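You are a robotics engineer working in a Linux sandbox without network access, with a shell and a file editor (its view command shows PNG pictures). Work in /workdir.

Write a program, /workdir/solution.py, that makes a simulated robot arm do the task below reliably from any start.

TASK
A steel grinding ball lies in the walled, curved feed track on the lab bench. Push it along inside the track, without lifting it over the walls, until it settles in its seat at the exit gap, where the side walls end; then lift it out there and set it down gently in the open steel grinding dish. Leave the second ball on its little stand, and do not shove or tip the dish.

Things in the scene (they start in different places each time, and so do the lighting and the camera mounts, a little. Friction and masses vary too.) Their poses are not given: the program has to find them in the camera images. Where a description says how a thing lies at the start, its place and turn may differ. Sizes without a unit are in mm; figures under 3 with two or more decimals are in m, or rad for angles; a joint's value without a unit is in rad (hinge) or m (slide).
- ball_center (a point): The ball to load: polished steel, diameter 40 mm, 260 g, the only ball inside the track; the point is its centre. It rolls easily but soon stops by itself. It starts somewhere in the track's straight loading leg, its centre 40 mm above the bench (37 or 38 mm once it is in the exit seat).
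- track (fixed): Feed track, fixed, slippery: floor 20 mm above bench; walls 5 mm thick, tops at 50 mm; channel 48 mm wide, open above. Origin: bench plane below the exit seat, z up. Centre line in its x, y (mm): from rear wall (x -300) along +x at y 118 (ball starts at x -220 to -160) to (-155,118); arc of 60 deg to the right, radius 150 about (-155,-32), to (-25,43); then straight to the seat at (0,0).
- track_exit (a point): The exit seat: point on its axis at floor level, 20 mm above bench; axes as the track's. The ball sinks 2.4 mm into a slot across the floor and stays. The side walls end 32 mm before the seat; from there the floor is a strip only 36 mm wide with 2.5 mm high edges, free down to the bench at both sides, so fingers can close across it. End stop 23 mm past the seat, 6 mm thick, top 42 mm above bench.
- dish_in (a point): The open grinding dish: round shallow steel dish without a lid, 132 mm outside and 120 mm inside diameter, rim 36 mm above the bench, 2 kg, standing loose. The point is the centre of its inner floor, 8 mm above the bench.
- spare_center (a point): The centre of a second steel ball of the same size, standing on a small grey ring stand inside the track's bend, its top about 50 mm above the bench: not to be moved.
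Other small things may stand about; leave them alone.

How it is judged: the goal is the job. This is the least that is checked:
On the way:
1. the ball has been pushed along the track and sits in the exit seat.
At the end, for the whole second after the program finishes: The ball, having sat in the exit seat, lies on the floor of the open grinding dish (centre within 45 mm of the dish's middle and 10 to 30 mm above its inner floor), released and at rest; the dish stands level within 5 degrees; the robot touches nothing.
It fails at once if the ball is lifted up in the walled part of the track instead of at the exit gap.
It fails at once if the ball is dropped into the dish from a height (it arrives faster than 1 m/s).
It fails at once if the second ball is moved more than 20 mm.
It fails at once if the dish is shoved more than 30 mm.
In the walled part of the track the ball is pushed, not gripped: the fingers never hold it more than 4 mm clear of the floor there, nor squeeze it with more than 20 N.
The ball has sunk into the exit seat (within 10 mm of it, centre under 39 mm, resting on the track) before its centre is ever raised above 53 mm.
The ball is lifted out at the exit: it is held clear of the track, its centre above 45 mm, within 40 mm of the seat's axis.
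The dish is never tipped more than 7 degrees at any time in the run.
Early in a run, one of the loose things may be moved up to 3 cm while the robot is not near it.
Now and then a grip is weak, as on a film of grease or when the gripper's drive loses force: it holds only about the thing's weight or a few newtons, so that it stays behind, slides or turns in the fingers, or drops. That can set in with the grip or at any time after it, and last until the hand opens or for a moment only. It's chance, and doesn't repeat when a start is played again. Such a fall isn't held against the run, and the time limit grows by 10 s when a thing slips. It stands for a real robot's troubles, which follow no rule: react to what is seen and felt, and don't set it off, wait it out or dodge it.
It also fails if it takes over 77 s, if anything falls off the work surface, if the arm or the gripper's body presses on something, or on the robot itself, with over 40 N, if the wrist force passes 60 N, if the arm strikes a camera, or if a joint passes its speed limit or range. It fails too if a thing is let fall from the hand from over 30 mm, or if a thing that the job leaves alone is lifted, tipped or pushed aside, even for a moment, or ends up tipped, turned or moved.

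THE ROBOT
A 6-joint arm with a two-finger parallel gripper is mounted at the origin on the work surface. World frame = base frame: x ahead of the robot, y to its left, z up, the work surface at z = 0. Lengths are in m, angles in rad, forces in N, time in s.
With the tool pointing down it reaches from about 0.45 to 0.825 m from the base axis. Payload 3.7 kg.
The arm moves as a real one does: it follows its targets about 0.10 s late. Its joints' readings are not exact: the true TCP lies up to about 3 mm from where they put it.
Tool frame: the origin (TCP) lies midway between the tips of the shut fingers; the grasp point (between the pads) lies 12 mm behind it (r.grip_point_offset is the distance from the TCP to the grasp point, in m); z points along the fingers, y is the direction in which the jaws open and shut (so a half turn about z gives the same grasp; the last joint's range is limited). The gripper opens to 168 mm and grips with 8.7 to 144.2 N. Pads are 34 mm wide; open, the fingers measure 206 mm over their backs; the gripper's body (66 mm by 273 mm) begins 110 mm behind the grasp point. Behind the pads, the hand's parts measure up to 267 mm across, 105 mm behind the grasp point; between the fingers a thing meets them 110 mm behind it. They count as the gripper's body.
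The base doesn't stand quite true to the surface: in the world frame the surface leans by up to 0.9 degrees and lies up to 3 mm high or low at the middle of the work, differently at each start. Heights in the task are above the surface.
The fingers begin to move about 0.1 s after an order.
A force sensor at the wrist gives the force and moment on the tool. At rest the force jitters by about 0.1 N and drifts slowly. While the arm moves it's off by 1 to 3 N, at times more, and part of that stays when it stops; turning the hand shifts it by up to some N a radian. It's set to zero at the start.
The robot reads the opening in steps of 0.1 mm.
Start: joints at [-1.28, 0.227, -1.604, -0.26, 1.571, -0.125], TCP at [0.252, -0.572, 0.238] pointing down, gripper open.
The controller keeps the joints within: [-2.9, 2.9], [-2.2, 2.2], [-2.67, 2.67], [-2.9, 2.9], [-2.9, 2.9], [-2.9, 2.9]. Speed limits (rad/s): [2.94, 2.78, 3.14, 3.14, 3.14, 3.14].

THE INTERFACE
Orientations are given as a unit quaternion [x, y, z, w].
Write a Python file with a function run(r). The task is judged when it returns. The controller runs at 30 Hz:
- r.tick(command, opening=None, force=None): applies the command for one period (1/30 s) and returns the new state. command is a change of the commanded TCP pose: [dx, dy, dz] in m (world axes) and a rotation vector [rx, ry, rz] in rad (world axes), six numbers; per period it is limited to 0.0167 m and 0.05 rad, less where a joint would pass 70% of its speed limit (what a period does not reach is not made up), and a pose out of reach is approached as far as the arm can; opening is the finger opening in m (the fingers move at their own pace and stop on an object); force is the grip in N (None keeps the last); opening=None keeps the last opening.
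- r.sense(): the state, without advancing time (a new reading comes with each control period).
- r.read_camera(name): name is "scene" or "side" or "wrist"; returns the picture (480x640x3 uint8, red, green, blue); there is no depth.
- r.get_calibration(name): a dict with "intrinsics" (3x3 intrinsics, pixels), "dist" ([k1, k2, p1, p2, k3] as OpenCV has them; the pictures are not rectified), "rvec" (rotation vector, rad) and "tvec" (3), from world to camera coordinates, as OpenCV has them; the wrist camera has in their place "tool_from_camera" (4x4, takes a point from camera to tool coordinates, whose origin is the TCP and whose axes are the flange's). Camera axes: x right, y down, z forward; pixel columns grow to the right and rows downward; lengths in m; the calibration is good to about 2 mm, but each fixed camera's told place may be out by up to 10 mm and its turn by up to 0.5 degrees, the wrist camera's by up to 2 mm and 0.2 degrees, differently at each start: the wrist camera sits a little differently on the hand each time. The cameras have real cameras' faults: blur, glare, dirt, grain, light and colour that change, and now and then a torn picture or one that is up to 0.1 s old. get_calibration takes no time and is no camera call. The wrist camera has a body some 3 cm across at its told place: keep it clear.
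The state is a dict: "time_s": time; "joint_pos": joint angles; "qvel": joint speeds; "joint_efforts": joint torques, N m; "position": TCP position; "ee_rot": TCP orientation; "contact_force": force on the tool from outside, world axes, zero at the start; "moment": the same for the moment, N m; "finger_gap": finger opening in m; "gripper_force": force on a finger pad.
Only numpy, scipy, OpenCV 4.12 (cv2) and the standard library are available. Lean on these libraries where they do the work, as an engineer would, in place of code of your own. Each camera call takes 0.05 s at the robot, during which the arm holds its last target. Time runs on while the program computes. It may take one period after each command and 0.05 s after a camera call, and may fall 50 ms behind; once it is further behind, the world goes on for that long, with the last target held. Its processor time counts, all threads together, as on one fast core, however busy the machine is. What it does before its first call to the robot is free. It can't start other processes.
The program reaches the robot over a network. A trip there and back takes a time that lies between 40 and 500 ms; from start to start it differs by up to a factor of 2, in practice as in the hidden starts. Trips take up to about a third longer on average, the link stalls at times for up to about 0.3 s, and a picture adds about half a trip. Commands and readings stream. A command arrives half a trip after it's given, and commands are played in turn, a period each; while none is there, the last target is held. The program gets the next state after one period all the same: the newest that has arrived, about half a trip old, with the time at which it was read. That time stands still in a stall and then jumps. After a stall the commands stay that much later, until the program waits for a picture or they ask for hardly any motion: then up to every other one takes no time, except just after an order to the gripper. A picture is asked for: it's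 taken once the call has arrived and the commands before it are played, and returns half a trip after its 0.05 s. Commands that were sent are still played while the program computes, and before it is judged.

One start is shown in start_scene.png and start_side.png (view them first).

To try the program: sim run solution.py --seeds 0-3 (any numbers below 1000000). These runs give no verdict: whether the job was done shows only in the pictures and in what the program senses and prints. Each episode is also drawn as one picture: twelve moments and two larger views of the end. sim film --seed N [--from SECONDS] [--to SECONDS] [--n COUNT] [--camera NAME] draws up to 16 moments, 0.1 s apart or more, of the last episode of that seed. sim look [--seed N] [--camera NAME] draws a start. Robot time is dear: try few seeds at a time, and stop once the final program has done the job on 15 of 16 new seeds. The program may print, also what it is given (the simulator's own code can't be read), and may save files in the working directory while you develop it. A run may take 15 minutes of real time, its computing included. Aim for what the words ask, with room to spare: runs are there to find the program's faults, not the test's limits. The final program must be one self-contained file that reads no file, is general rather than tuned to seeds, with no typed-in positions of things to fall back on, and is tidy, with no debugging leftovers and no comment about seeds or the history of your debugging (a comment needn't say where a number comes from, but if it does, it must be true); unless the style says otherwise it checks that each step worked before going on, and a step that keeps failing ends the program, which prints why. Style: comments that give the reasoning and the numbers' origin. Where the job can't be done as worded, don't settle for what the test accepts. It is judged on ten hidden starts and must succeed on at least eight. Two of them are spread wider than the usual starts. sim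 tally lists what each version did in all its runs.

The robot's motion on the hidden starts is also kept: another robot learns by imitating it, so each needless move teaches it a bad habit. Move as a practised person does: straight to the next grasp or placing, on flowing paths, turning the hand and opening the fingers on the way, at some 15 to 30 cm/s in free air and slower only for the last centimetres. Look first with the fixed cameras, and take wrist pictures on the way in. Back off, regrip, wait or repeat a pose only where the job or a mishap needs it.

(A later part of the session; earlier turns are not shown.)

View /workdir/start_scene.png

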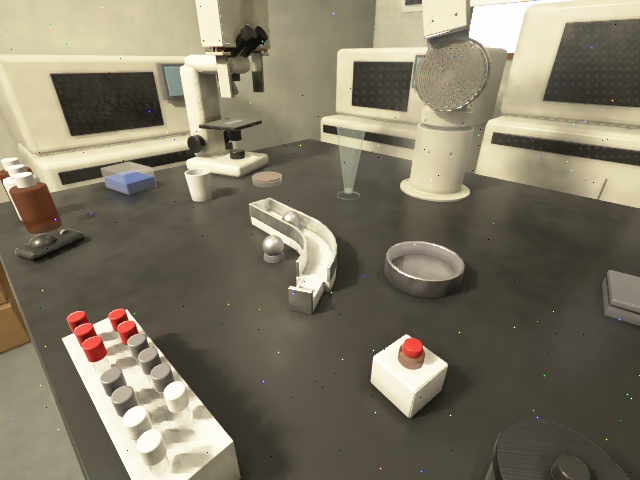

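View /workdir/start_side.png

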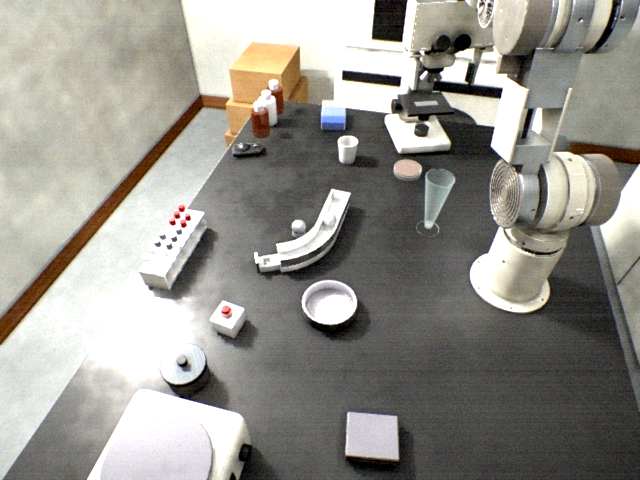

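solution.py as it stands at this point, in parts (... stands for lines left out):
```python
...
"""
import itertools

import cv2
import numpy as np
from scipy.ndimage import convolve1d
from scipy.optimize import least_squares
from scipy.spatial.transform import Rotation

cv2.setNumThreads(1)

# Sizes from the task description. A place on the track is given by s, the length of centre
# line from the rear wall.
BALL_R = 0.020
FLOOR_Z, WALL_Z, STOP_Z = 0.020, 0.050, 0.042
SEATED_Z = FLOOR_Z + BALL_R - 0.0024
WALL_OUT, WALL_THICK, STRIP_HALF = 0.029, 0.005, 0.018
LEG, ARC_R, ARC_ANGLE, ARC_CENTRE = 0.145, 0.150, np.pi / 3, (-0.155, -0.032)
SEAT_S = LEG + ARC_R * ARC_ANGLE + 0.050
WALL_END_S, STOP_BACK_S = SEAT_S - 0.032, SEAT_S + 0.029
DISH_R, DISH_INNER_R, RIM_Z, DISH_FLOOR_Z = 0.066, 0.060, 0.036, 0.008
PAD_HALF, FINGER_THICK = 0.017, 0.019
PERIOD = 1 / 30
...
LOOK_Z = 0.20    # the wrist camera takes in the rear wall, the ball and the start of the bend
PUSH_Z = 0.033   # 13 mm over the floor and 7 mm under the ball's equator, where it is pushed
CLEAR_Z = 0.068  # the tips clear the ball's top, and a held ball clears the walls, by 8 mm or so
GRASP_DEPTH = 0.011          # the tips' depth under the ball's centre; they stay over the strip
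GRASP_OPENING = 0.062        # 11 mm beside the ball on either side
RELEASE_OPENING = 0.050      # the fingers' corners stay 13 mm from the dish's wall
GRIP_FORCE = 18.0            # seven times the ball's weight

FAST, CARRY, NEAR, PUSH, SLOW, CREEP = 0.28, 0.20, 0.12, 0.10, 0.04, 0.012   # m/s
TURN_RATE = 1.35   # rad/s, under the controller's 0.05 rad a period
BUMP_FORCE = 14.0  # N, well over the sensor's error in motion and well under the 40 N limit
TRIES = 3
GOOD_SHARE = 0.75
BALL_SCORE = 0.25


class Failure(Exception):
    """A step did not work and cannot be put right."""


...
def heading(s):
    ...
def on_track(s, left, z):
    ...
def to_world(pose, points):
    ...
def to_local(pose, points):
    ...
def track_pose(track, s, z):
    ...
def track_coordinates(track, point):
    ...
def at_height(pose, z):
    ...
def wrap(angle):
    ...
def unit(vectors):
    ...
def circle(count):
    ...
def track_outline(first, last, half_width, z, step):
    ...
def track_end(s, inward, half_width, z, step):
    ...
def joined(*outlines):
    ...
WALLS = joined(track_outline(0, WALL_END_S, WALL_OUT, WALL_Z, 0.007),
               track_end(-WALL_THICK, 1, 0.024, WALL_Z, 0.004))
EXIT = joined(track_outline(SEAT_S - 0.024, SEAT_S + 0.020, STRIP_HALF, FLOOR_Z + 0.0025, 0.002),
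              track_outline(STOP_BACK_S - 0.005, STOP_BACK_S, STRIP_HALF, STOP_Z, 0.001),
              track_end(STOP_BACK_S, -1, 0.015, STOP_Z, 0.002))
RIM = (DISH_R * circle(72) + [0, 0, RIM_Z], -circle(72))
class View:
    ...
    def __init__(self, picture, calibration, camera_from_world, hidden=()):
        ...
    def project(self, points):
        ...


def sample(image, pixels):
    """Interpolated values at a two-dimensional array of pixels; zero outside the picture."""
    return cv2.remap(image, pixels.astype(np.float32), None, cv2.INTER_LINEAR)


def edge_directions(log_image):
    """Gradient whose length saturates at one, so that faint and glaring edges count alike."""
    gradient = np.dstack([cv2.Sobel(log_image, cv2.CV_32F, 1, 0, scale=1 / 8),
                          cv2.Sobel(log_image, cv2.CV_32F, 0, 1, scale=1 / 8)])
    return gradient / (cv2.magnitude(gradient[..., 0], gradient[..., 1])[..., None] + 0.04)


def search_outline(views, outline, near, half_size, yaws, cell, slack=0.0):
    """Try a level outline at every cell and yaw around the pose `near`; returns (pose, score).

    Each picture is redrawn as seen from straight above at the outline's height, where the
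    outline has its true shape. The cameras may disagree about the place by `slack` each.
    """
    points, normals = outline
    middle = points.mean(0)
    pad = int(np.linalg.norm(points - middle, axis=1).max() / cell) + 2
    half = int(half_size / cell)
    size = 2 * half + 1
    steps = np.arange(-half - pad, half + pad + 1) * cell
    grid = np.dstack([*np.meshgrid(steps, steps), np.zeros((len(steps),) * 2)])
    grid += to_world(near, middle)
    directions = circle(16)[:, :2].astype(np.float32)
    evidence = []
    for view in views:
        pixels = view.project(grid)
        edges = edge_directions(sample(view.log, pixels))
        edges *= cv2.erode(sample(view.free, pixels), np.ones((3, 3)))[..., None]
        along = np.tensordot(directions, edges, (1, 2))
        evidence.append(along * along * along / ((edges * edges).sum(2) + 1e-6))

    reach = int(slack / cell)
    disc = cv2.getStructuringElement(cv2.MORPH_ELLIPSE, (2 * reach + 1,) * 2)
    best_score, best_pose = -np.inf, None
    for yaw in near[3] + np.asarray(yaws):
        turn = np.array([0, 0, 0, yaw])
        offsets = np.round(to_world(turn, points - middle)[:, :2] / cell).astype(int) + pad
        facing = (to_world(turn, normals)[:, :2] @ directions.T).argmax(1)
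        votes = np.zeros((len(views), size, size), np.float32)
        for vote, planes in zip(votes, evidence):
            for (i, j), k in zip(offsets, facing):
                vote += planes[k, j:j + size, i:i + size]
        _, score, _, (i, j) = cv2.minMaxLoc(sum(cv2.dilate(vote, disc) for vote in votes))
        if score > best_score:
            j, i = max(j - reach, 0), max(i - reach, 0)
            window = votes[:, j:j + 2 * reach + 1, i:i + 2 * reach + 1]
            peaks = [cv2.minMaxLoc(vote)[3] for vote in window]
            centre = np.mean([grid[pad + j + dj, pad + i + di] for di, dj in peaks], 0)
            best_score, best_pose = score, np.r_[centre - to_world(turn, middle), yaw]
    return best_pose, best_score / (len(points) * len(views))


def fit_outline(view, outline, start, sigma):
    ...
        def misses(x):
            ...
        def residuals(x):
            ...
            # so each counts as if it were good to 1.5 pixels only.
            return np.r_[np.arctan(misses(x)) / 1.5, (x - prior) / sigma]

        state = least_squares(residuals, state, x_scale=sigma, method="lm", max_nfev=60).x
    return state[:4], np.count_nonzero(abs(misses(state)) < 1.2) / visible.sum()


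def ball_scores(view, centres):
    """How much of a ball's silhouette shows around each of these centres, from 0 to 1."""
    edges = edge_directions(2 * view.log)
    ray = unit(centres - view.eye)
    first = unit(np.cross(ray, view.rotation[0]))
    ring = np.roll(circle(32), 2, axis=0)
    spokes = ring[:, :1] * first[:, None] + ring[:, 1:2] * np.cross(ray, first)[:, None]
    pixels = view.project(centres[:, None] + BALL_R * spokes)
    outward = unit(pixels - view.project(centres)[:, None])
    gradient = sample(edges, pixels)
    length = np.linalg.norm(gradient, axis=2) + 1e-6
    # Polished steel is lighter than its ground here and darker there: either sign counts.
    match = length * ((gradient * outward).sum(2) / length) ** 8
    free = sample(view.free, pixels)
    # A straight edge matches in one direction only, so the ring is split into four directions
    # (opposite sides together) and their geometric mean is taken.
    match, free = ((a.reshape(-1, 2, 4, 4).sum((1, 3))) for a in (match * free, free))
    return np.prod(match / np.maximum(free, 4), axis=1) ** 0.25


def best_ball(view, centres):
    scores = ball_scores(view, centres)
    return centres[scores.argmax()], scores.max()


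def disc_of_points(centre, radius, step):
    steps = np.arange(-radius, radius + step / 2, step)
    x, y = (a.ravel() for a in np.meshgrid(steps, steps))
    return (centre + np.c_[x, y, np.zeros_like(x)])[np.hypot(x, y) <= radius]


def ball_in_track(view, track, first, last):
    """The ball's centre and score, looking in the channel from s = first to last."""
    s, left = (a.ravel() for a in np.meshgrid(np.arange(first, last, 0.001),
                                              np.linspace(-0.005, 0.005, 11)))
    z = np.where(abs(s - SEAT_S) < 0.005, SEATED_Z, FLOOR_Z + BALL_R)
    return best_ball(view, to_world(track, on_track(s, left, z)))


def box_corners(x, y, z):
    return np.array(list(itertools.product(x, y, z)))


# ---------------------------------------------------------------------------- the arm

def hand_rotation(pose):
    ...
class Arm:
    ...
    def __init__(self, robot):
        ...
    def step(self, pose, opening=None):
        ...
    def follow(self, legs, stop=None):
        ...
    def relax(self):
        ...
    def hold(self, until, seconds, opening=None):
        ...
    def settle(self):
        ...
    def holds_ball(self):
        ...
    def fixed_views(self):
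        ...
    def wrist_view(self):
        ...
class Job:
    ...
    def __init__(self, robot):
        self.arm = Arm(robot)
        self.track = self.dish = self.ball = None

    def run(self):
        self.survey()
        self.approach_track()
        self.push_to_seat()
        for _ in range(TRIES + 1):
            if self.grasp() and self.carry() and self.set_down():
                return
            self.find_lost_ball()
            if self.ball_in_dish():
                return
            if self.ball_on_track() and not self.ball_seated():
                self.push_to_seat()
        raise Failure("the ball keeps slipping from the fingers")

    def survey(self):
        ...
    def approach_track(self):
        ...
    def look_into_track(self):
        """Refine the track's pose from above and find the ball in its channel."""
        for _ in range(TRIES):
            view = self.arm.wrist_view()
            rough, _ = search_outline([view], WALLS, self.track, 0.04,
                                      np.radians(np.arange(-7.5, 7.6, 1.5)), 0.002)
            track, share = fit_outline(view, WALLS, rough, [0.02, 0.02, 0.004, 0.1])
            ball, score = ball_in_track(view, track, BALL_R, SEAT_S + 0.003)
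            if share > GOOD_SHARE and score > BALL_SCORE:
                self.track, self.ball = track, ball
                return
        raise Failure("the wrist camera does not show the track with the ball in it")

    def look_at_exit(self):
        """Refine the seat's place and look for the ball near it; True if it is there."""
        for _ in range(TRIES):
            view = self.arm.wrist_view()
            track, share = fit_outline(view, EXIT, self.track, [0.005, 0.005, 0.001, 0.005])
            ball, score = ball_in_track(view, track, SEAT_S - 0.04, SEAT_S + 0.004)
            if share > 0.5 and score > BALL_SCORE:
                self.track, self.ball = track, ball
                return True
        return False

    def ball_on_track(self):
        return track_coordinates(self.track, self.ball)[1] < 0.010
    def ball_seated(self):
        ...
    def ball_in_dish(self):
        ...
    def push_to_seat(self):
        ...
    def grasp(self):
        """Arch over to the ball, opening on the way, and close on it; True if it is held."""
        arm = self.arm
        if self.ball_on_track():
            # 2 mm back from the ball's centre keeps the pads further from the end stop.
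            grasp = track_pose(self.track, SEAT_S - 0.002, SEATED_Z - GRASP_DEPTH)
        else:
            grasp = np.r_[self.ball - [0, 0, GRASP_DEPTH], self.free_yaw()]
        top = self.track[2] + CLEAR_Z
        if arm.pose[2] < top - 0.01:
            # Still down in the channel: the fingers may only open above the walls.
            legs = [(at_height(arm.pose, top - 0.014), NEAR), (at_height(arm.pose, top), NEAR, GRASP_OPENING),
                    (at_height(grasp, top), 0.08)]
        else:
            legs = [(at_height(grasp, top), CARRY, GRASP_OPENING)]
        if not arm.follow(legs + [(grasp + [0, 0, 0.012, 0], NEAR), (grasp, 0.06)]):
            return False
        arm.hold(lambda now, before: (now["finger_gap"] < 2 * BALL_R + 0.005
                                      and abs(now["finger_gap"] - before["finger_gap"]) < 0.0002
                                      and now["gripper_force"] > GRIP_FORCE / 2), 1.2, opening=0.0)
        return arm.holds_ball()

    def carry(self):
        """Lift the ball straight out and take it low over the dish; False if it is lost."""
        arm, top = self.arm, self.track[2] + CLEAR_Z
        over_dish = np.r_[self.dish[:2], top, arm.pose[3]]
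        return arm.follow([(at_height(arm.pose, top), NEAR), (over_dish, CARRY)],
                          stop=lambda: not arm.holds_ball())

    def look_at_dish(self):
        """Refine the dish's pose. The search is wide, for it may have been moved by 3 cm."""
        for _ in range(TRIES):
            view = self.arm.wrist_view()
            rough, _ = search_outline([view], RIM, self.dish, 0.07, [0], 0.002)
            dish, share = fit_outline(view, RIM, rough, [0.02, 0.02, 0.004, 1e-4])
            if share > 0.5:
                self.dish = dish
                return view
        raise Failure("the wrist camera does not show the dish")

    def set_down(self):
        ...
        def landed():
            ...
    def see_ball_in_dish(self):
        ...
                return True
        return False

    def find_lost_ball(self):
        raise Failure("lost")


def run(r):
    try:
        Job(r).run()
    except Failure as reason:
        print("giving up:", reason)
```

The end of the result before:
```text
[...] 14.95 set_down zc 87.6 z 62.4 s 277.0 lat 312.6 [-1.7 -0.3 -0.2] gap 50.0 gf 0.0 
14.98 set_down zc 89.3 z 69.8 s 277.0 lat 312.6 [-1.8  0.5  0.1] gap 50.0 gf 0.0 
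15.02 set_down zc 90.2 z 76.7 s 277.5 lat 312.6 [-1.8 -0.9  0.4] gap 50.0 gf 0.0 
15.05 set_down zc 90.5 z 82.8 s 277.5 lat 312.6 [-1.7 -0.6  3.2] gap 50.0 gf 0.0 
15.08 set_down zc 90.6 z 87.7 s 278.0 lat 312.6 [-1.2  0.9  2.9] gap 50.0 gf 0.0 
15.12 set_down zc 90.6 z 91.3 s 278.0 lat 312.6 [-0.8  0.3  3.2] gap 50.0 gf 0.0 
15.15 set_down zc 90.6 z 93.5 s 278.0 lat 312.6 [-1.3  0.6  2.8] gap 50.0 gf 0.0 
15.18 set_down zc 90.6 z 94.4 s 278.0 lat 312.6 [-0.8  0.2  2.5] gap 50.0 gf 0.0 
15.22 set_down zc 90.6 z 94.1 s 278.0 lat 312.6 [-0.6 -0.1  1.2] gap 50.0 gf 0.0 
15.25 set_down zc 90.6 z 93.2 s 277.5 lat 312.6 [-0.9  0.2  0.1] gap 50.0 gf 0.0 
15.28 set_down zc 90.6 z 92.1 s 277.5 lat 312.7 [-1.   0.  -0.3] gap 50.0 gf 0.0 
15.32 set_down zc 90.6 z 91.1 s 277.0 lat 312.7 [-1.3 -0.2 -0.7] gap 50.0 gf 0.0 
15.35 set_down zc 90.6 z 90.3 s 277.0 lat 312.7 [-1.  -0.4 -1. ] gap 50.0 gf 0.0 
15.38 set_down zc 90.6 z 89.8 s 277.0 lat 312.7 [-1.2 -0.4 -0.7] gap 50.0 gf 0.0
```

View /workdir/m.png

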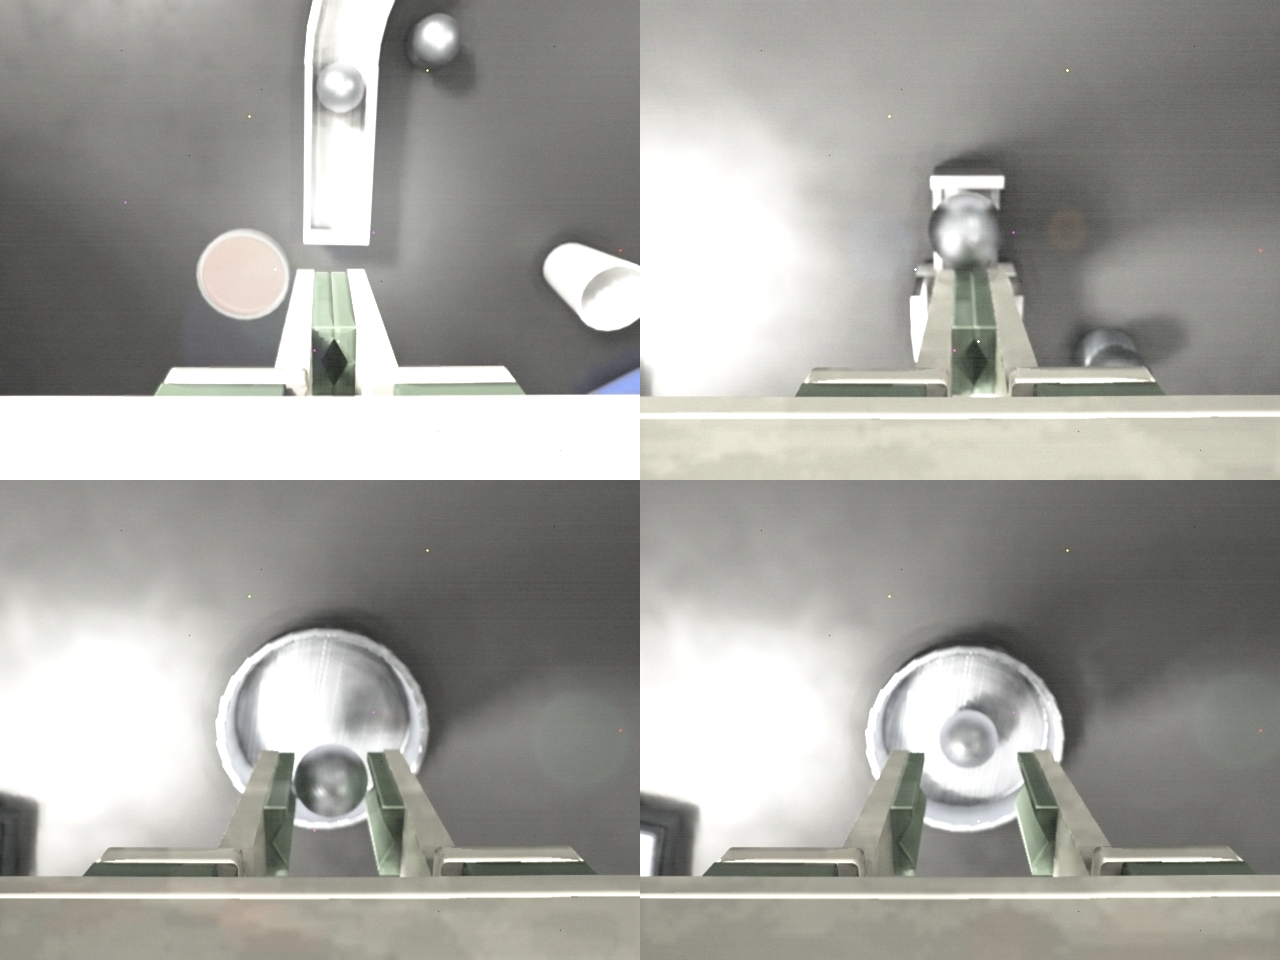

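```bash
cd /workdir; cat > t5.py <<'E'
import pickle,glob,sys
from solution import *
import solution
class F:
    def __init__(s,im,st,cal):s.im,s.st,s.cal=im,st,cal
    def sense(s):return s.st
    def get_calibration(s,n):return s.cal
    def read_camera(s,n):return s.im
def wv(im,st,cal):
    a=Arm(F(im,st,cal));a.settle=lambda:0;return a.wrist_view()
def cases():
    pos=[];neg=[]
    def trk(t,a,b):
        s,l=(x.ravel() for x in np.meshgrid(np.arange(a,b,.001),np.linspace(-.005,.005,11)))
        return to_world(t,on_track(s,l,np.where(abs(s-SEAT_S)<.005,SEATED_Z,.04)))
    for k in range(4):
        d=pickle.load(open(f'd/w{k}.pk','rb'));V=[wv(*s,d['c_wrist']) for s in d['shots']]
        p,_=search_outline([V[0]],WALLS,np.r_[d['o'],0,d['yaw']],.03,np.radians(np.arange(-6,6.1,1.5)),.002);t,_=fit_outline(V[0],WALLS,p,[.02,.02,.004,.1])
        pos.append(('trk',V[0],trk(t,.02,.25)));pos.append(('spare',V[0],disc_of_points(to_world(t,np.array([-.13,.04,.03])),.04,.001)))
        neg.append(('seat',V[3],trk(t,SEAT_S-.04,SEAT_S+.004)));neg.append(('seat',V[4],trk(t,SEAT_S-.04,SEAT_S+.004)));neg.append(('trk',V[0],trk(t,.16,.25)))
        neg.append(('dish',V[5],disc_of_points(np.r_[d['dish'],.028],.04,.001)));neg.append(('bench',V[5],disc_of_points(np.r_[d['dish'],.02],.2,.003)))
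    for f in sorted(glob.glob('d/r*.pk')):
        d=pickle.load(open(f,'rb'));S=[s for s in d['shots'] if s[0]=='wrist']
        if len(S)!=4: continue
        V=[wv(s[1],s[2],d['cal']['wrist']) for s in S];t=d['track']
        pos+=[('trk',V[0],trk(t,.02,.25)),('seat',V[1],trk(t,SEAT_S-.04,SEAT_S+.004)),('dish',V[3],disc_of_points(d['dish'][:3]+[0,0,.028],.04,.001))]
    return pos,neg
def score(view,centres,pw,eps,n,tol):
    g=np.dstack([cv2.Sobel(view.log,cv2.CV_32F,1,0,scale=1/8),cv2.Sobel(view.log,cv2.CV_32F,0,1,scale=1/8)])
    ray=unit(centres-view.eye);first=unit(np.cross(ray,view.rotation[0]));ring=circle(n)
    spokes=ring[:,:1]*first[:,None]+ring[:,1:2]*np.cross(ray,first)[:,None]
    px=view.project(centres[:,None]+BALL_R*spokes);out=unit(px-view.project(centres)[:,None])
    G=sample(g,px);L=np.linalg.norm(G,axis=2)+1e-6;c=(G*out).sum(2)/L
    c2=c*c
    for _ in range(pw):c2=c2*c2
    base=np.mean(np.cos(np.linspace(0,np.pi,999))**(2**(pw+1)))
    m=L/(L+eps)*(c2-base)/(1-base);fr=sample(view.free,px)
    return ((m*fr).sum(1)/np.maximum(fr.sum(1),.7*n)).max()
if __name__=='__main__':
  pos,neg=cases()
  for a in [(0,.02,32,0),(2,.02,32,0),(2,.005,32,0),(3,.005,48,0),(4,.005,48,0),(3,.01,48,0)]:
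    print(a)
    for nm,L in(('+',pos),('-',neg)):
        r={}
        for k,v,c in L:r.setdefault(k,[]).append(round(float(score(v,c,*a)),2))
        print('  ',nm,{k:(min(x),max(x)) for k,x in r.items()})
E
python3 t5.py
```

```text
(0, 0.02, 32, 0)
   + {'trk': (0.39, 0.56), 'spare': (0.54, 0.65), 'seat': (0.4, 0.4), 'dish': (0.68, 0.68)}
   - {'seat': (0.19, 0.39), 'trk': (0.11, 0.17), 'dish': (0.24, 0.31), 'bench': (0.29, 0.32)}
(2, 0.02, 32, 0)
   + {'trk': (0.3, 0.46), 'spare': (0.45, 0.56), 'seat': (0.32, 0.32), 'dish': (0.66, 0.66)}
   - {'seat': (0.14, 0.28), 'trk': (0.1, 0.13), 'dish': (0.2, 0.24), 'bench': (0.21, 0.23)}
(2, 0.005, 32, 0)
   + {'trk': (0.38, 0.58), 'spare': (0.55, 0.7), 'seat': (0.4, 0.4), 'dish': (0.82, 0.82)}
   - {'seat': (0.19, 0.38), 'trk': (0.15, 0.19), 'dish': (0.27, 0.37), 'bench': (0.3, 0.34)}
(3, 0.005, 48, 0)
   + {'trk': (0.31, 0.48), 'spare': (0.48, 0.58), 'seat': (0.36, 0.36), 'dish': (0.77, 0.77)}
   - {'seat': (0.15, 0.27), 'trk': (0.12, 0.16), 'dish': (0.18, 0.28), 'bench': (0.24, 0.25)}
(4, 0.005, 48, 0)
   + {'trk': (0.26, 0.41), 'spare': (0.42, 0.47), 'seat': (0.31, 0.31), 'dish': (0.74, 0.74)}
   - {'seat': (0.11, 0.22), 'trk': (0.11, 0.14), 'dish': (0.15, 0.22), 'bench': (0.19, 0.2)}
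(3, 0.01, 48, 0)
   + {'trk': (0.29, 0.44), 'spare': (0.42, 0.54), 'seat': (0.33, 0.33), 'dish': (0.72, 0.72)}
   - {'seat': (0.13, 0.24), 'trk': (0.11, 0.15), 'dish': (0.16, 0.23), 'bench': (0.2, 0.21)}
```

```bash
cd /workdir; cat > t6.py <<'E'
from t5 import *
def parts(view,centres,radii,eps,n=32):
    g=np.dstack([cv2.Sobel(view.log,cv2.CV_32F,1,0,scale=1/8),cv2.Sobel(view.log,cv2.CV_32F,0,1,scale=1/8)])
    ray=unit(centres-view.eye);first=unit(np.cross(ray,view.rotation[0]));ring=circle(n)
    spokes=ring[:,:1]*first[:,None]+ring[:,1:2]*np.cross(ray,first)[:,None]
    c0=view.project(centres)[:,None];d=view.project(centres[:,None]+BALL_R*spokes)-c0;out=unit(d)
    def ringv(r):
        G=sample(g,c0+r*d);L=np.linalg.norm(G,axis=2)+1e-6;return L/(L+eps),(G*out).sum(2)/L,sample(view.free,c0+r*d)
    mean=lambda m,fr:(m*fr).sum(1)/np.maximum(fr.sum(1),.7*n)
    w,c,fr=ringv(1);a=mean(w*(c**8-.273)/.727,fr)
    b=np.mean([mean(w*-c,fr) for w,c,fr in map(ringv,radii)],0)
    return a,b
if __name__=='__main__':
 pos,neg=cases()
 for a in [((.5,.7),.01),((.4,.55,.7),.01),((.6,),.01)]:
    print(a)
    for nm,L in(('+',pos),('-',neg)):
        r={}
        for k,v,c in L:
            x,y=parts(v,c,*a);s=np.sqrt(x.clip(0)*y.clip(0));i=s.argmax();r.setdefault(k,[]).append('%.2f(%.2f %.2f)'%(s[i],x[i],y[i]))
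        for k in r:print('  ',nm,k,*r[k])
E
python3 t6.py
```

```text
((0.5, 0.7), 0.01)
   + trk 0.34(0.26 0.45) 0.38(0.28 0.50) 0.50(0.41 0.61) 0.53(0.44 0.64) 0.36(0.27 0.48)
   + spare 0.64(0.56 0.73) 0.74(0.64 0.86) 0.60(0.45 0.81) 0.61(0.54 0.69)
   + seat 0.43(0.35 0.53)
   + dish 0.29(0.40 0.20)
   - seat 0.13(0.14 0.12) 0.09(0.07 0.12) 0.31(0.27 0.35) 0.25(0.19 0.32) 0.23(0.26 0.20) 0.22(0.17 0.29) 0.23(0.19 0.27) 0.24(0.21 0.28)
   - trk 0.14(0.12 0.16) 0.18(0.15 0.22) 0.23(0.16 0.32) 0.18(0.16 0.19)
   - dish 0.21(0.18 0.26) 0.26(0.19 0.35) 0.35(0.24 0.50) 0.30(0.25 0.36)
   - bench 0.23(0.18 0.29) 0.29(0.25 0.34) 0.36(0.27 0.48) 0.27(0.25 0.29)
((0.4, 0.55, 0.7), 0.01)
   + trk 0.37(0.47 0.30) 0.40(0.28 0.56) 0.51(0.41 0.64) 0.54(0.44 0.66) 0.38(0.50 0.29)
   + spare 0.62(0.56 0.68) 0.74(0.64 0.85) 0.59(0.45 0.77) 0.62(0.54 0.71)
   + seat 0.41(0.35 0.48)
   + dish 0.32(0.40 0.25)
   - seat 0.12(0.14 0.10) 0.09(0.12 0.07) 0.28(0.27 0.29) 0.24(0.19 0.30) 0.22(0.27 0.17) 0.22(0.15 0.33) 0.20(0.20 0.21) 0.22(0.21 0.22)
   - trk 0.14(0.12 0.15) 0.18(0.15 0.22) 0.23(0.16 0.32) 0.18(0.16 0.20)
   - dish 0.21(0.18 0.26) 0.25(0.25 0.25) 0.33(0.24 0.44) 0.28(0.25 0.32)
   - bench 0.23(0.18 0.29) 0.29(0.21 0.39) 0.35(0.27 0.45) 0.27(0.25 0.28)
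((0.6,), 0.01)
   + trk 0.41(0.40 0.42) 0.40(0.32 0.49) 0.54(0.41 0.72) 0.55(0.45 0.69) 0.40(0.50 0.32)
   + spare 0.66(0.53 0.82) 0.75(0.64 0.87) 0.63(0.48 0.83) 0.67(0.54 0.83)
   + seat 0.46(0.35 0.61)
   + dish 0.42(0.39 0.45)
   - seat 0.14(0.12 0.17) 0.12(0.07 0.19) 0.30(0.27 0.34) 0.28(0.19 0.42) 0.23(0.15 0.37) 0.25(0.15 0.43) 0.28(0.19 0.41) 0.29(0.21 0.39)
   - trk 0.14(0.12 0.15) 0.18(0.15 0.21) 0.21(0.15 0.30) 0.17(0.16 0.18)
   - dish 0.22(0.17 0.29) 0.28(0.25 0.31) 0.35(0.22 0.54) 0.28(0.26 0.31)
   - bench 0.24(0.18 0.32) 0.31(0.25 0.38) 0.34(0.23 0.50) 0.27(0.20 0.36)
```

```bash
cd /workdir; python3 - <<'E'
s=open('solution.py').read()
a=s.index("def ball_scores");b=s.index("def best_ball")
s=s[:a]+'''def ball_scores(view, centres):
    """How much of a ball's silhouette shows around each centre: 0 by chance, 1 at best."""
    edges = edge_directions(view.log, 0.01)
    ring = circle(48)
    scores = []
    for chunk in np.array_split(centres, len(centres) // 4000 + 1):
        ray = unit(chunk - view.eye)
        first = unit(np.cross(ray, view.rotation[0]))
        spokes = ring[:, :1] * first[:, None] + ring[:, 1:2] * np.cross(ray, first)[:, None]
        pixels = view.project(chunk[:, None] + BALL_R * spokes)
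        outward = unit(pixels - view.project(chunk)[:, None])
        gradient = sample(edges, pixels)
        length = np.linalg.norm(gradient, axis=2) + 1e-6
        # Polished steel is lighter than its ground here and darker there, so the power is
        # even; 0.196 is the mean of cos^16, which is what grain alone would score.
        match = length * (((gradient * outward).sum(2) / length) ** 16 - 0.196) / (1 - 0.196)
        free = sample(view.free, pixels)
        scores.append((match * free).sum(1) / np.maximum(free.sum(1), 0.7 * len(ring)))
    return np.concatenate(scores)


'''+s[b:]
s=s.replace('''def edge_directions(log_image):
    """Gradient whose length saturates at one, so that faint and glaring edges count alike."""''','''def edge_directions(log_image, faint):
    """Gradient whose length levels off at one above `faint`, so that glare counts no extra."""''').replace("[..., None] + 0.04)","[..., None] + faint)").replace("edge_directions(sample(view.log, pixels))","edge_directions(sample(view.log, pixels), 0.04)")
a=s.index("def ball_in_track");b=s.index("def box_corners")
s=s[:a]+'''def places_in_track(track, first, last):
    """Where the ball's centre can be in the channel, from s = first to last."""
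    s, left = (a.ravel() for a in np.meshgrid(np.arange(first, last, 0.001),
                                              np.linspace(-0.005, 0.005, 11)))
    z = np.where(abs(s - SEAT_S) < 0.005, SEATED_Z, FLOOR_Z + BALL_R)
    return to_world(track, on_track(s, left, z))


def places_in_dish(dish):
    return disc_of_points(dish[:3] + [0, 0, DISH_FLOOR_Z + BALL_R], DISH_INNER_R - BALL_R + 0.002, 0.001)


'''+s[b:]
s=s.replace("ball_in_track(view, track, BALL_R, SEAT_S + 0.003)","best_ball(view, places_in_track(track, BALL_R, SEAT_S + 0.003))")
s=s.replace("ball_in_track(view, track, SEAT_S - 0.04, SEAT_S + 0.004)","best_ball(view, places_in_track(track, SEAT_S - 0.04, SEAT_S + 0.004))")
s=s.replace("BALL_SCORE = 0.25","BALL_SCORE = 0.18\nSURE_BALL_SCORE = 0.30")
s=s.replace("""            # 2 mm back from the ball's centre keeps the pads further from the end stop.
            grasp = track_pose(self.track, SEAT_S - 0.002, SEATED_Z - GRASP_DEPTH)
""","""            # 2 mm back from the ball's centre keeps the pads further from the end stop.
            grasp = np.r_[self.ball, self.track[3] - ARC_ANGLE]
            grasp[:3] = to_world(grasp, np.array([-0.002, 0, -GRASP_DEPTH]))
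""")
a=s.index("    def look_at_dish");b=s.index("def run(r)")
s=s[:a]+'''    def refine_dish(self, view):
        """True if the view shows the dish. The search is wide, for it may have moved by 3 cm."""
        rough, score = search_outline([view], RIM, self.dish, 0.07, [0], 0.002)
        dish, share = fit_outline(view, RIM, rough, [0.02, 0.02, 0.004, 1e-4])
        if score < 0.3 or share < 0.5:
            return False
        self.dish = dish
        return True

    def set_down(self):
        """Lower the ball until the dish carries it, let go and rise; True if it lies there."""
        arm = self.arm
        if not any(self.refine_dish(arm.wrist_view()) for _ in range(TRIES)):
            raise Failure("the wrist camera does not show the dish")
        rest = np.r_[self.dish[:3] + [0, 0, DISH_FLOOR_Z + BALL_R - GRASP_DEPTH], arm.pose[3]]
        carrying = arm.state["contact_force"][2]

        def landed():
            return (arm.state["position"][2] < rest[2] + 0.018
                    and arm.state["contact_force"][2] - carrying > 3.0)

        arm.follow([(rest + [0, 0, 0.036, 0], NEAR), (rest + [0, 0, 0.016, 0], 0.08),
                    (rest + [0, 0, 0.010, 0], SLOW), (rest - [0, 0, 0.010, 0], CREEP)],
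                   stop=lambda: landed() or not arm.holds_ball())
        if not arm.holds_ball():
            return False
        arm.relax()
        arm.hold(lambda now, _: now["finger_gap"] > 2 * BALL_R + 0.004, 1.0, opening=RELEASE_OPENING)
        arm.follow([(at_height(arm.pose, self.dish[2] + 0.09), CARRY)])
        return self.sees_ball(arm.wrist_view(), places_in_dish(self.dish), SURE_BALL_SCORE)

    def sees_ball(self, view, places, least_score):
        ball, score = best_ball(view, places)
        if score > least_score:
            self.ball = ball
        return score > least_score

    def find_lost_ball(self):
        """After a slip: look right under the hand if that was over the seat or the dish,
        then from higher up along the whole way between them."""
        arm = self.arm
        print("the ball slipped at", arm.state["position"].round(3))
        top = max(arm.pose[2], self.track[2] + CLEAR_Z + 0.01)
        arm.follow([(at_height(arm.pose, top), NEAR, RELEASE_OPENING)])
        if np.linalg.norm(arm.pose[:2] - self.track[:2]) < 0.015 and self.look_at_exit(0.25):
            return
        if (np.linalg.norm(arm.pose[:2] - self.dish[:2]) < DISH_INNER_R
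                and self.sees_ball(arm.wrist_view(), places_in_dish(self.dish), SURE_BALL_SCORE)):
            return
        for spot in (arm.pose, self.dish, self.track):
            arm.follow([(np.r_[spot[:2], LOOK_Z, arm.pose[3]], FAST)])
            view = arm.wrist_view()
            self.refine_dish(view)
            places = np.vstack([places_in_track(self.track, BALL_R, SEAT_S + 0.003),
                                places_in_dish(self.dish), self.places_on_bench(arm.pose, 0.25, 0.002)])
            if self.sees_ball(view, places, SURE_BALL_SCORE):
                if self.ball_in_dish() or self.ball_on_track() or self.close_in_on_bench():
                    return
        raise Failure("the ball is nowhere to be seen")

    def obstacles(self):
        """Points, as seen from above, on the track, on the dish's rim and round the second ball."""
        return np.vstack([to_world(self.track, WALLS[0]), to_world(self.track, EXIT[0]),
                          to_world(self.dish, RIM[0]), self.spare + BALL_R * circle(16)])[:, :2]

    def places_on_bench(self, near, radius, step):
        """Where a fallen ball can lie: not in or on the track, the dish or the second ball."""
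        places = disc_of_points(np.r_[near[:2], (self.track[2] + self.dish[2]) / 2 + BALL_R], radius, step)
        channel = to_world(self.track, on_track(np.arange(0, SEAT_S, 0.005), 0, 0))
        taken = np.vstack([channel, self.spare])[:, :2]
        return places[(KDTree(taken).query(places[:, :2])[0] > 0.034)
                      & (np.linalg.norm(places[:, :2] - self.dish[:2], axis=1) > DISH_R + BALL_R - 0.006)]

    def close_in_on_bench(self):
        """Hover over the fallen ball until a close picture shows that it has stopped rolling."""
        for _ in range(TRIES + 1):
            before = self.ball
            self.arm.follow([(np.r_[before[:2], self.track[2] + CLEAR_Z + 0.02, self.free_yaw()],
                              CARRY, GRASP_OPENING)])
            if not self.sees_ball(self.arm.wrist_view(), self.places_on_bench(before, 0.06, 0.001),
                                  SURE_BALL_SCORE):
                return False
            if np.linalg.norm(self.ball - before) < 0.005:
                return True
        return False

    def free_yaw(self):
        """The least turn of the hand that leaves the open fingers room around the ball."""
        turns = np.radians(np.arange(-90, 91, 5))
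        around = np.c_[self.obstacles(), np.zeros(len(self.obstacles()))]
        half_size = [PAD_HALF, GRASP_OPENING / 2 + FINGER_THICK]
        room = []
        for turn in turns:
            local = to_local(np.r_[self.ball, self.arm.pose[3] + turn], around)[:, :2]
            room.append((abs(local) - half_size).max(1).min())
        return self.arm.pose[3] + turns[np.argmax(np.minimum(room, 0.012) - 0.001 * abs(turns))]


'''+s[b:]
s=s.replace("from scipy.spatial.transform","from scipy.spatial import KDTree\nfrom scipy.spatial.transform")
s=s.replace("def look_at_exit(self):","def look_at_exit(self, least_score=BALL_SCORE):").replace("if share > 0.5 and score > BALL_SCORE","if share > 0.4 and score > least_score")
s=s.replace("self.track = self.dish = self.ball = None","self.track = self.dish = self.ball = self.spare = None")
s=s.replace("""                self.track, self.ball = track, ball
                return
        raise""","""                self.track, self.ball = track, ball
                if self.spare is None:
                    # The second ball stands inside the bend, its centre 30 mm above the bench.
                    inside = to_world(track, on_track(LEG + 0.03, -0.10, 0.030))
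                    self.spare, _ = best_ball(view, disc_of_points(inside, 0.06, 0.002))
                return
        raise""")
s=s.replace("""            if self.grasp() and self.carry() and self.set_down():
                return
            self.find_lost_ball()
            if self.ball_in_dish():
                return
""","""            if not (self.grasp() and self.carry() and self.set_down()):
                self.find_lost_ball()
            if self.ball_in_dish():
                print("the ball lies in the dish, %.0f mm from its middle"
                      % (1e3 * np.linalg.norm(self.ball[:2] - self.dish[:2])))
                return
""")
open('solution.py','w').write(s)
E
cat solution.py tail.py > dev.py; sim run dev.py --seeds 1-6 | grep -v search_out
cat > td.py <<'E'
import pickle,glob,os
import numpy as np
for f in sorted(glob.glob('d/r*.pk'),key=os.path.getmtime):
    d=pickle.load(open(f,'rb'));L=d['log']
    c=[s for q,o,s,p in L if p=='carry'];sd=[s for q,o,s,p in L if p=='set_down']
    pu=np.array([s['contact_force'] for q,o,s,p in L if p=='push_to_seat' and s['position'][2]<.055])
    if not sd: continue
    zg=c[0]['position'][2];zt=min(s['position'][2] for s in sd)
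    print(f,'track z %.1f dish z %.1f | touch-rest %.1f | touch-(grasp-9.6) %.1f  Fmax %.1f pushF %.1f gfmin %.1f'%(d['track'][2]*1e3,d['dish'][2]*1e3,(zt-d['dish'][2]-.017)*1e3,(zt-zg+.0096)*1e3,max(s['contact_force'][2] for s in sd),np.linalg.norm(pu-pu.mean(0),axis=1).max(),min(s['gripper_force'] for s in c)),'T %.1f'%L[-1][2]['time_s'])
E
python3 td.py
```

```text
seed 1: ran (24.19 s, 0.55 s of it while the program computed)
  peaks (forces smoothed over 0.04 s; joint_speed as a share of its limit): {'wrist_N': 15.68, 'joint_speed': 0.35}
  printed:
    0.0 approach_track
    3.9 push_to_seat
        fit_outline [655.2, 57.0, -0.6, 1719.1] 0.76
        best_ball [570.8, -177.0, 39.4] 0.41
        best_ball [655.8, -95.0, 29.4] 0.46
    bump at [ 0.568 -0.048  0.035]
        fit_outline [655.2, 57.0, -0.6, 1719.1] 0.00
        best_ball [657.0, 51.8, 37.0] 0.22
        fit_outline [655.2, 57.0, -0.6, 1719.1] 0.00
        best_ball [657.0, 51.8, 37.0] 0.22
        fit_outline [655.2, 57.0, -0.6, 1719.1] 0.00
        best_ball [657.0, 51.8, 37.0] 0.19
    the ball is not in the seat yet
        fit_outline [654.8, 41.5, -0.4, 1727.4] 1.00
        best_ball [581.5, -244.4, 39.6] 0.25
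        fit_outline [655.3, 43.5, -0.4, 1725.8] 0.70
        best_ball [656.3, 42.6, 37.2] 0.29
    15.3 grasp
    17.3 carry
    19.9 set_down
        fit_outline [469.7, 352.5, -4.2, 0.0] 0.88
        best_ball [469.7, 353.5, 23.8] 0.76
    the ball lies in the dish, 1 mm from its middle
    /workdir/d/r327416.pk
seed 2: ran (31.02 s, 0.6 s of it while the program computed)
  peaks (forces smoothed over 0.04 s; joint_speed as a share of its limit): {'wrist_N': 15.15, 'joint_speed': 0.44}
  printed:
    0.0 approach_track
    3.6 push_to_seat
        fit_outline [644.8, 140.9, 0.3, 1209.4] 0.76
        best_ball [463.0, -6.3, 40.3] 0.56
        best_ball [555.6, 7.3, 30.3] 0.45
    bump at [0.539 0.107 0.034]
        fit_outline [644.8, 140.9, 0.3, 1209.4] 0.00
        best_ball [636.8, 135.3, 40.3] 0.19
        fit_outline [644.8, 140.9, 0.3, 1209.4] 0.00
        best_ball [644.7, 136.6, 37.9] 0.16
        fit_outline [644.8, 140.9, 0.3, 1209.4] 0.00
        best_ball [637.8, 135.5, 40.3] 0.13
    the ball is not in the seat yet
        fit_outline [645.5, 140.8, -0.0, 1205.2] 0.77
        best_ball [434.9, -76.3, 40.0] 0.21
    bump at [0.539 0.106 0.034]
        fit_outline [645.5, 140.8, -0.0, 1205.2] 0.00
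        best_ball [646.3, 136.6, 37.6] 0.13
        fit_outline [645.5, 140.8, -0.0, 1205.2] 0.00
        best_ball [643.2, 137.1, 37.6] 0.13
        fit_outline [645.5, 140.8, -0.0, 1205.2] 0.00
        best_ball [618.4, 134.2, 40.0] 0.14
    the ball is not in the seat yet
        fit_outline [637.2, 125.7, -0.5, 1211.2] 1.00
        best_ball [431.3, -89.6, 39.5] 0.28
        fit_outline [635.3, 126.3, -0.4, 1208.8] 0.69
        best_ball [635.7, 125.1, 37.2] 0.32
    22.2 grasp
    24.2 carry
    26.6 set_down
        fit_outline [497.3, 432.1, -2.3, -0.0] 0.98
        best_ball [497.3, 430.1, 25.7] 0.53
    the ball lies in the dish, 2 mm from its middle
    /workdir/d/r367865.pk
seed 3: ran (16.57 s, 0.45 s of it while the program computed)
  peaks (forces smoothed over 0.04 s; joint_speed as a share of its limit): {'wrist_N': 9.14, 'joint_speed': 0.37}
  printed:
    0.0 approach_track
    3.6 push_to_seat
        fit_outline [552.2, 72.0, -1.2, 1504.2] 1.00
        best_ball [420.2, -134.7, 38.8] 0.32
        best_ball [525.6, -53.7, 28.8] 0.34
        fit_outline [552.3, 72.8, -1.1, 1502.5] 0.71
        best_ball [552.2, 73.6, 36.5] 0.43
    8.9 grasp
    10.9 carry
    12.6 set_down
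        fit_outline [540.5, 262.0, -7.1, -0.0] 0.98
        best_ball [540.5, 261.0, 20.9] 0.65
    the ball lies in the dish, 1 mm from its middle
    /workdir/d/r360708.pk
seed 4: ran (20.7 s, 0.54 s of it while the program computed)
  peaks (forces smoothed over 0.04 s; joint_speed as a share of its limit): {'wrist_N': 12.12, 'joint_speed': 0.32}
  printed:
    0.0 approach_track
    3.6 push_to_seat
        fit_outline [699.0, 129.5, 2.9, 1203.7] 1.00
        best_ball [522.8, 0.1, 42.9] 0.35
        best_ball [627.1, 28.2, 32.9] 0.44
        fit_outline [698.8, 130.3, 2.6, 1203.4] 0.74
        best_ball [691.6, 125.9, 42.6] 0.23
    the ball is not in the seat yet
        fit_outline [700.0, 131.4, 2.2, 1205.2] 1.00
        best_ball [697.0, 131.7, 39.8] 0.34
        fit_outline [698.7, 130.3, 2.0, 1204.6] 0.71
        best_ball [699.9, 130.3, 39.6] 0.28
    12.5 grasp
    14.5 carry
    16.6 set_down
        fit_outline [497.9, 300.3, -4.4, -0.0] 0.91
        best_ball [496.9, 299.3, 23.6] 0.69
    the ball lies in the dish, 1 mm from its middle
    /workdir/d/r315653.pk
seed 5: ran (17.74 s, 0.51 s of it while the program computed)
  peaks (forces smoothed over 0.04 s; joint_speed as a share of its limit): {'wrist_N': 13.07, 'joint_speed': 0.33}
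  printed:
    0.0 approach_track
    3.6 push_to_seat
        fit_outline [696.6, 20.4, -1.5, 1323.1] 1.00
        best_ball [529.7, -162.3, 38.5] 0.35
        best_ball [616.5, -110.1, 28.5] 0.44
        fit_outline [695.6, 19.7, -1.4, 1322.2] 0.70
        best_ball [696.1, 18.5, 36.2] 0.33
    9.0 grasp
    11.0 carry
    13.6 set_down
        fit_outline [506.8, 349.7, -2.7, -0.0] 0.95
        best_ball [506.8, 348.7, 25.3] 0.74
    the ball lies in the dish, 1 mm from its middle
    /workdir/d/r379420.pk
seed 6: ran (16.6 s, 0.4 s of it while the program computed)
  peaks (forces smoothed over 0.04 s; joint_speed as a share of its limit): {'wrist_N': 26.2, 'joint_speed': 0.34}
  printed:
    0.0 approach_track
    3.6 push_to_seat
        fit_outline [654.0, 14.6, 2.3, 1382.1] 1.00
        best_ball [507.9, -121.4, 42.3] 0.38
        best_ball [612.1, -106.7, 32.3] 0.40
        fit_outline [653.6, 15.6, 2.3, 1380.2] 0.69
        best_ball [653.9, 15.4, 39.9] 0.37
    8.4 grasp
    10.3 carry
    12.7 set_down
        fit_outline [514.5, 316.5, -2.5, 0.0] 0.80
    bump at [0.515 0.316 0.029]
        best_ball [515.5, 314.5, 25.5] 0.76
    the ball lies in the dish, 2 mm from its middle
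    /workdir/d/r338172.pk
seed 1 drawn, picture: /workdir/pics/film_35_1.png
seed 2 drawn, picture: /workdir/pics/film_35_2.png
seed 3 drawn, picture: /workdir/pics/film_35_3.png
seed 4 drawn, picture: /workdir/pics/film_35_4.png
seed 5 drawn, picture: /workdir/pics/film_35_5.png
seed 6 drawn, picture: /workdir/pics/film_35_6.png
6 run
d/r347917.pk track z 4.2 dish z 0.6 | touch-rest 6.3 | touch-(grasp-9.6) 1.9  Fmax 30.1 pushF 2.3 gfmin 18.0 T 15.4
d/r360708.pk track z -1.1 dish z -7.1 | touch-rest 9.1 | touch-(grasp-9.6) 1.9  Fmax 10.8 pushF 3.5 gfmin 18.0 T 15.1
d/r315653.pk track z 2.0 dish z -4.4 | touch-rest 8.5 | touch-(grasp-9.6) 1.7  Fmax 14.1 pushF 4.4 gfmin 18.0 T 19.2
d/r327416.pk track z -0.4 dish z -4.2 | touch-rest 6.7 | touch-(grasp-9.6) 2.1  Fmax 17.9 pushF 15.1 gfmin 18.0 T 22.6
d/r367865.pk track z -0.4 dish z -2.3 | touch-rest 5.6 | touch-(grasp-9.6) 2.6  Fmax 14.0 pushF 14.7 gfmin 18.0 T 29.5
d/r379420.pk track z -1.4 dish z -2.7 | touch-rest 6.0 | touch-(grasp-9.6) 4.2  Fmax 15.4 pushF 2.6 gfmin 18.0 T 16.2
d/r338172.pk track z 2.3 dish z -2.5 | touch-rest 13.5 | touch-(grasp-9.6) 8.1  Fmax 28.7 pushF 2.3 gfmin 17.9 T 15.1
```

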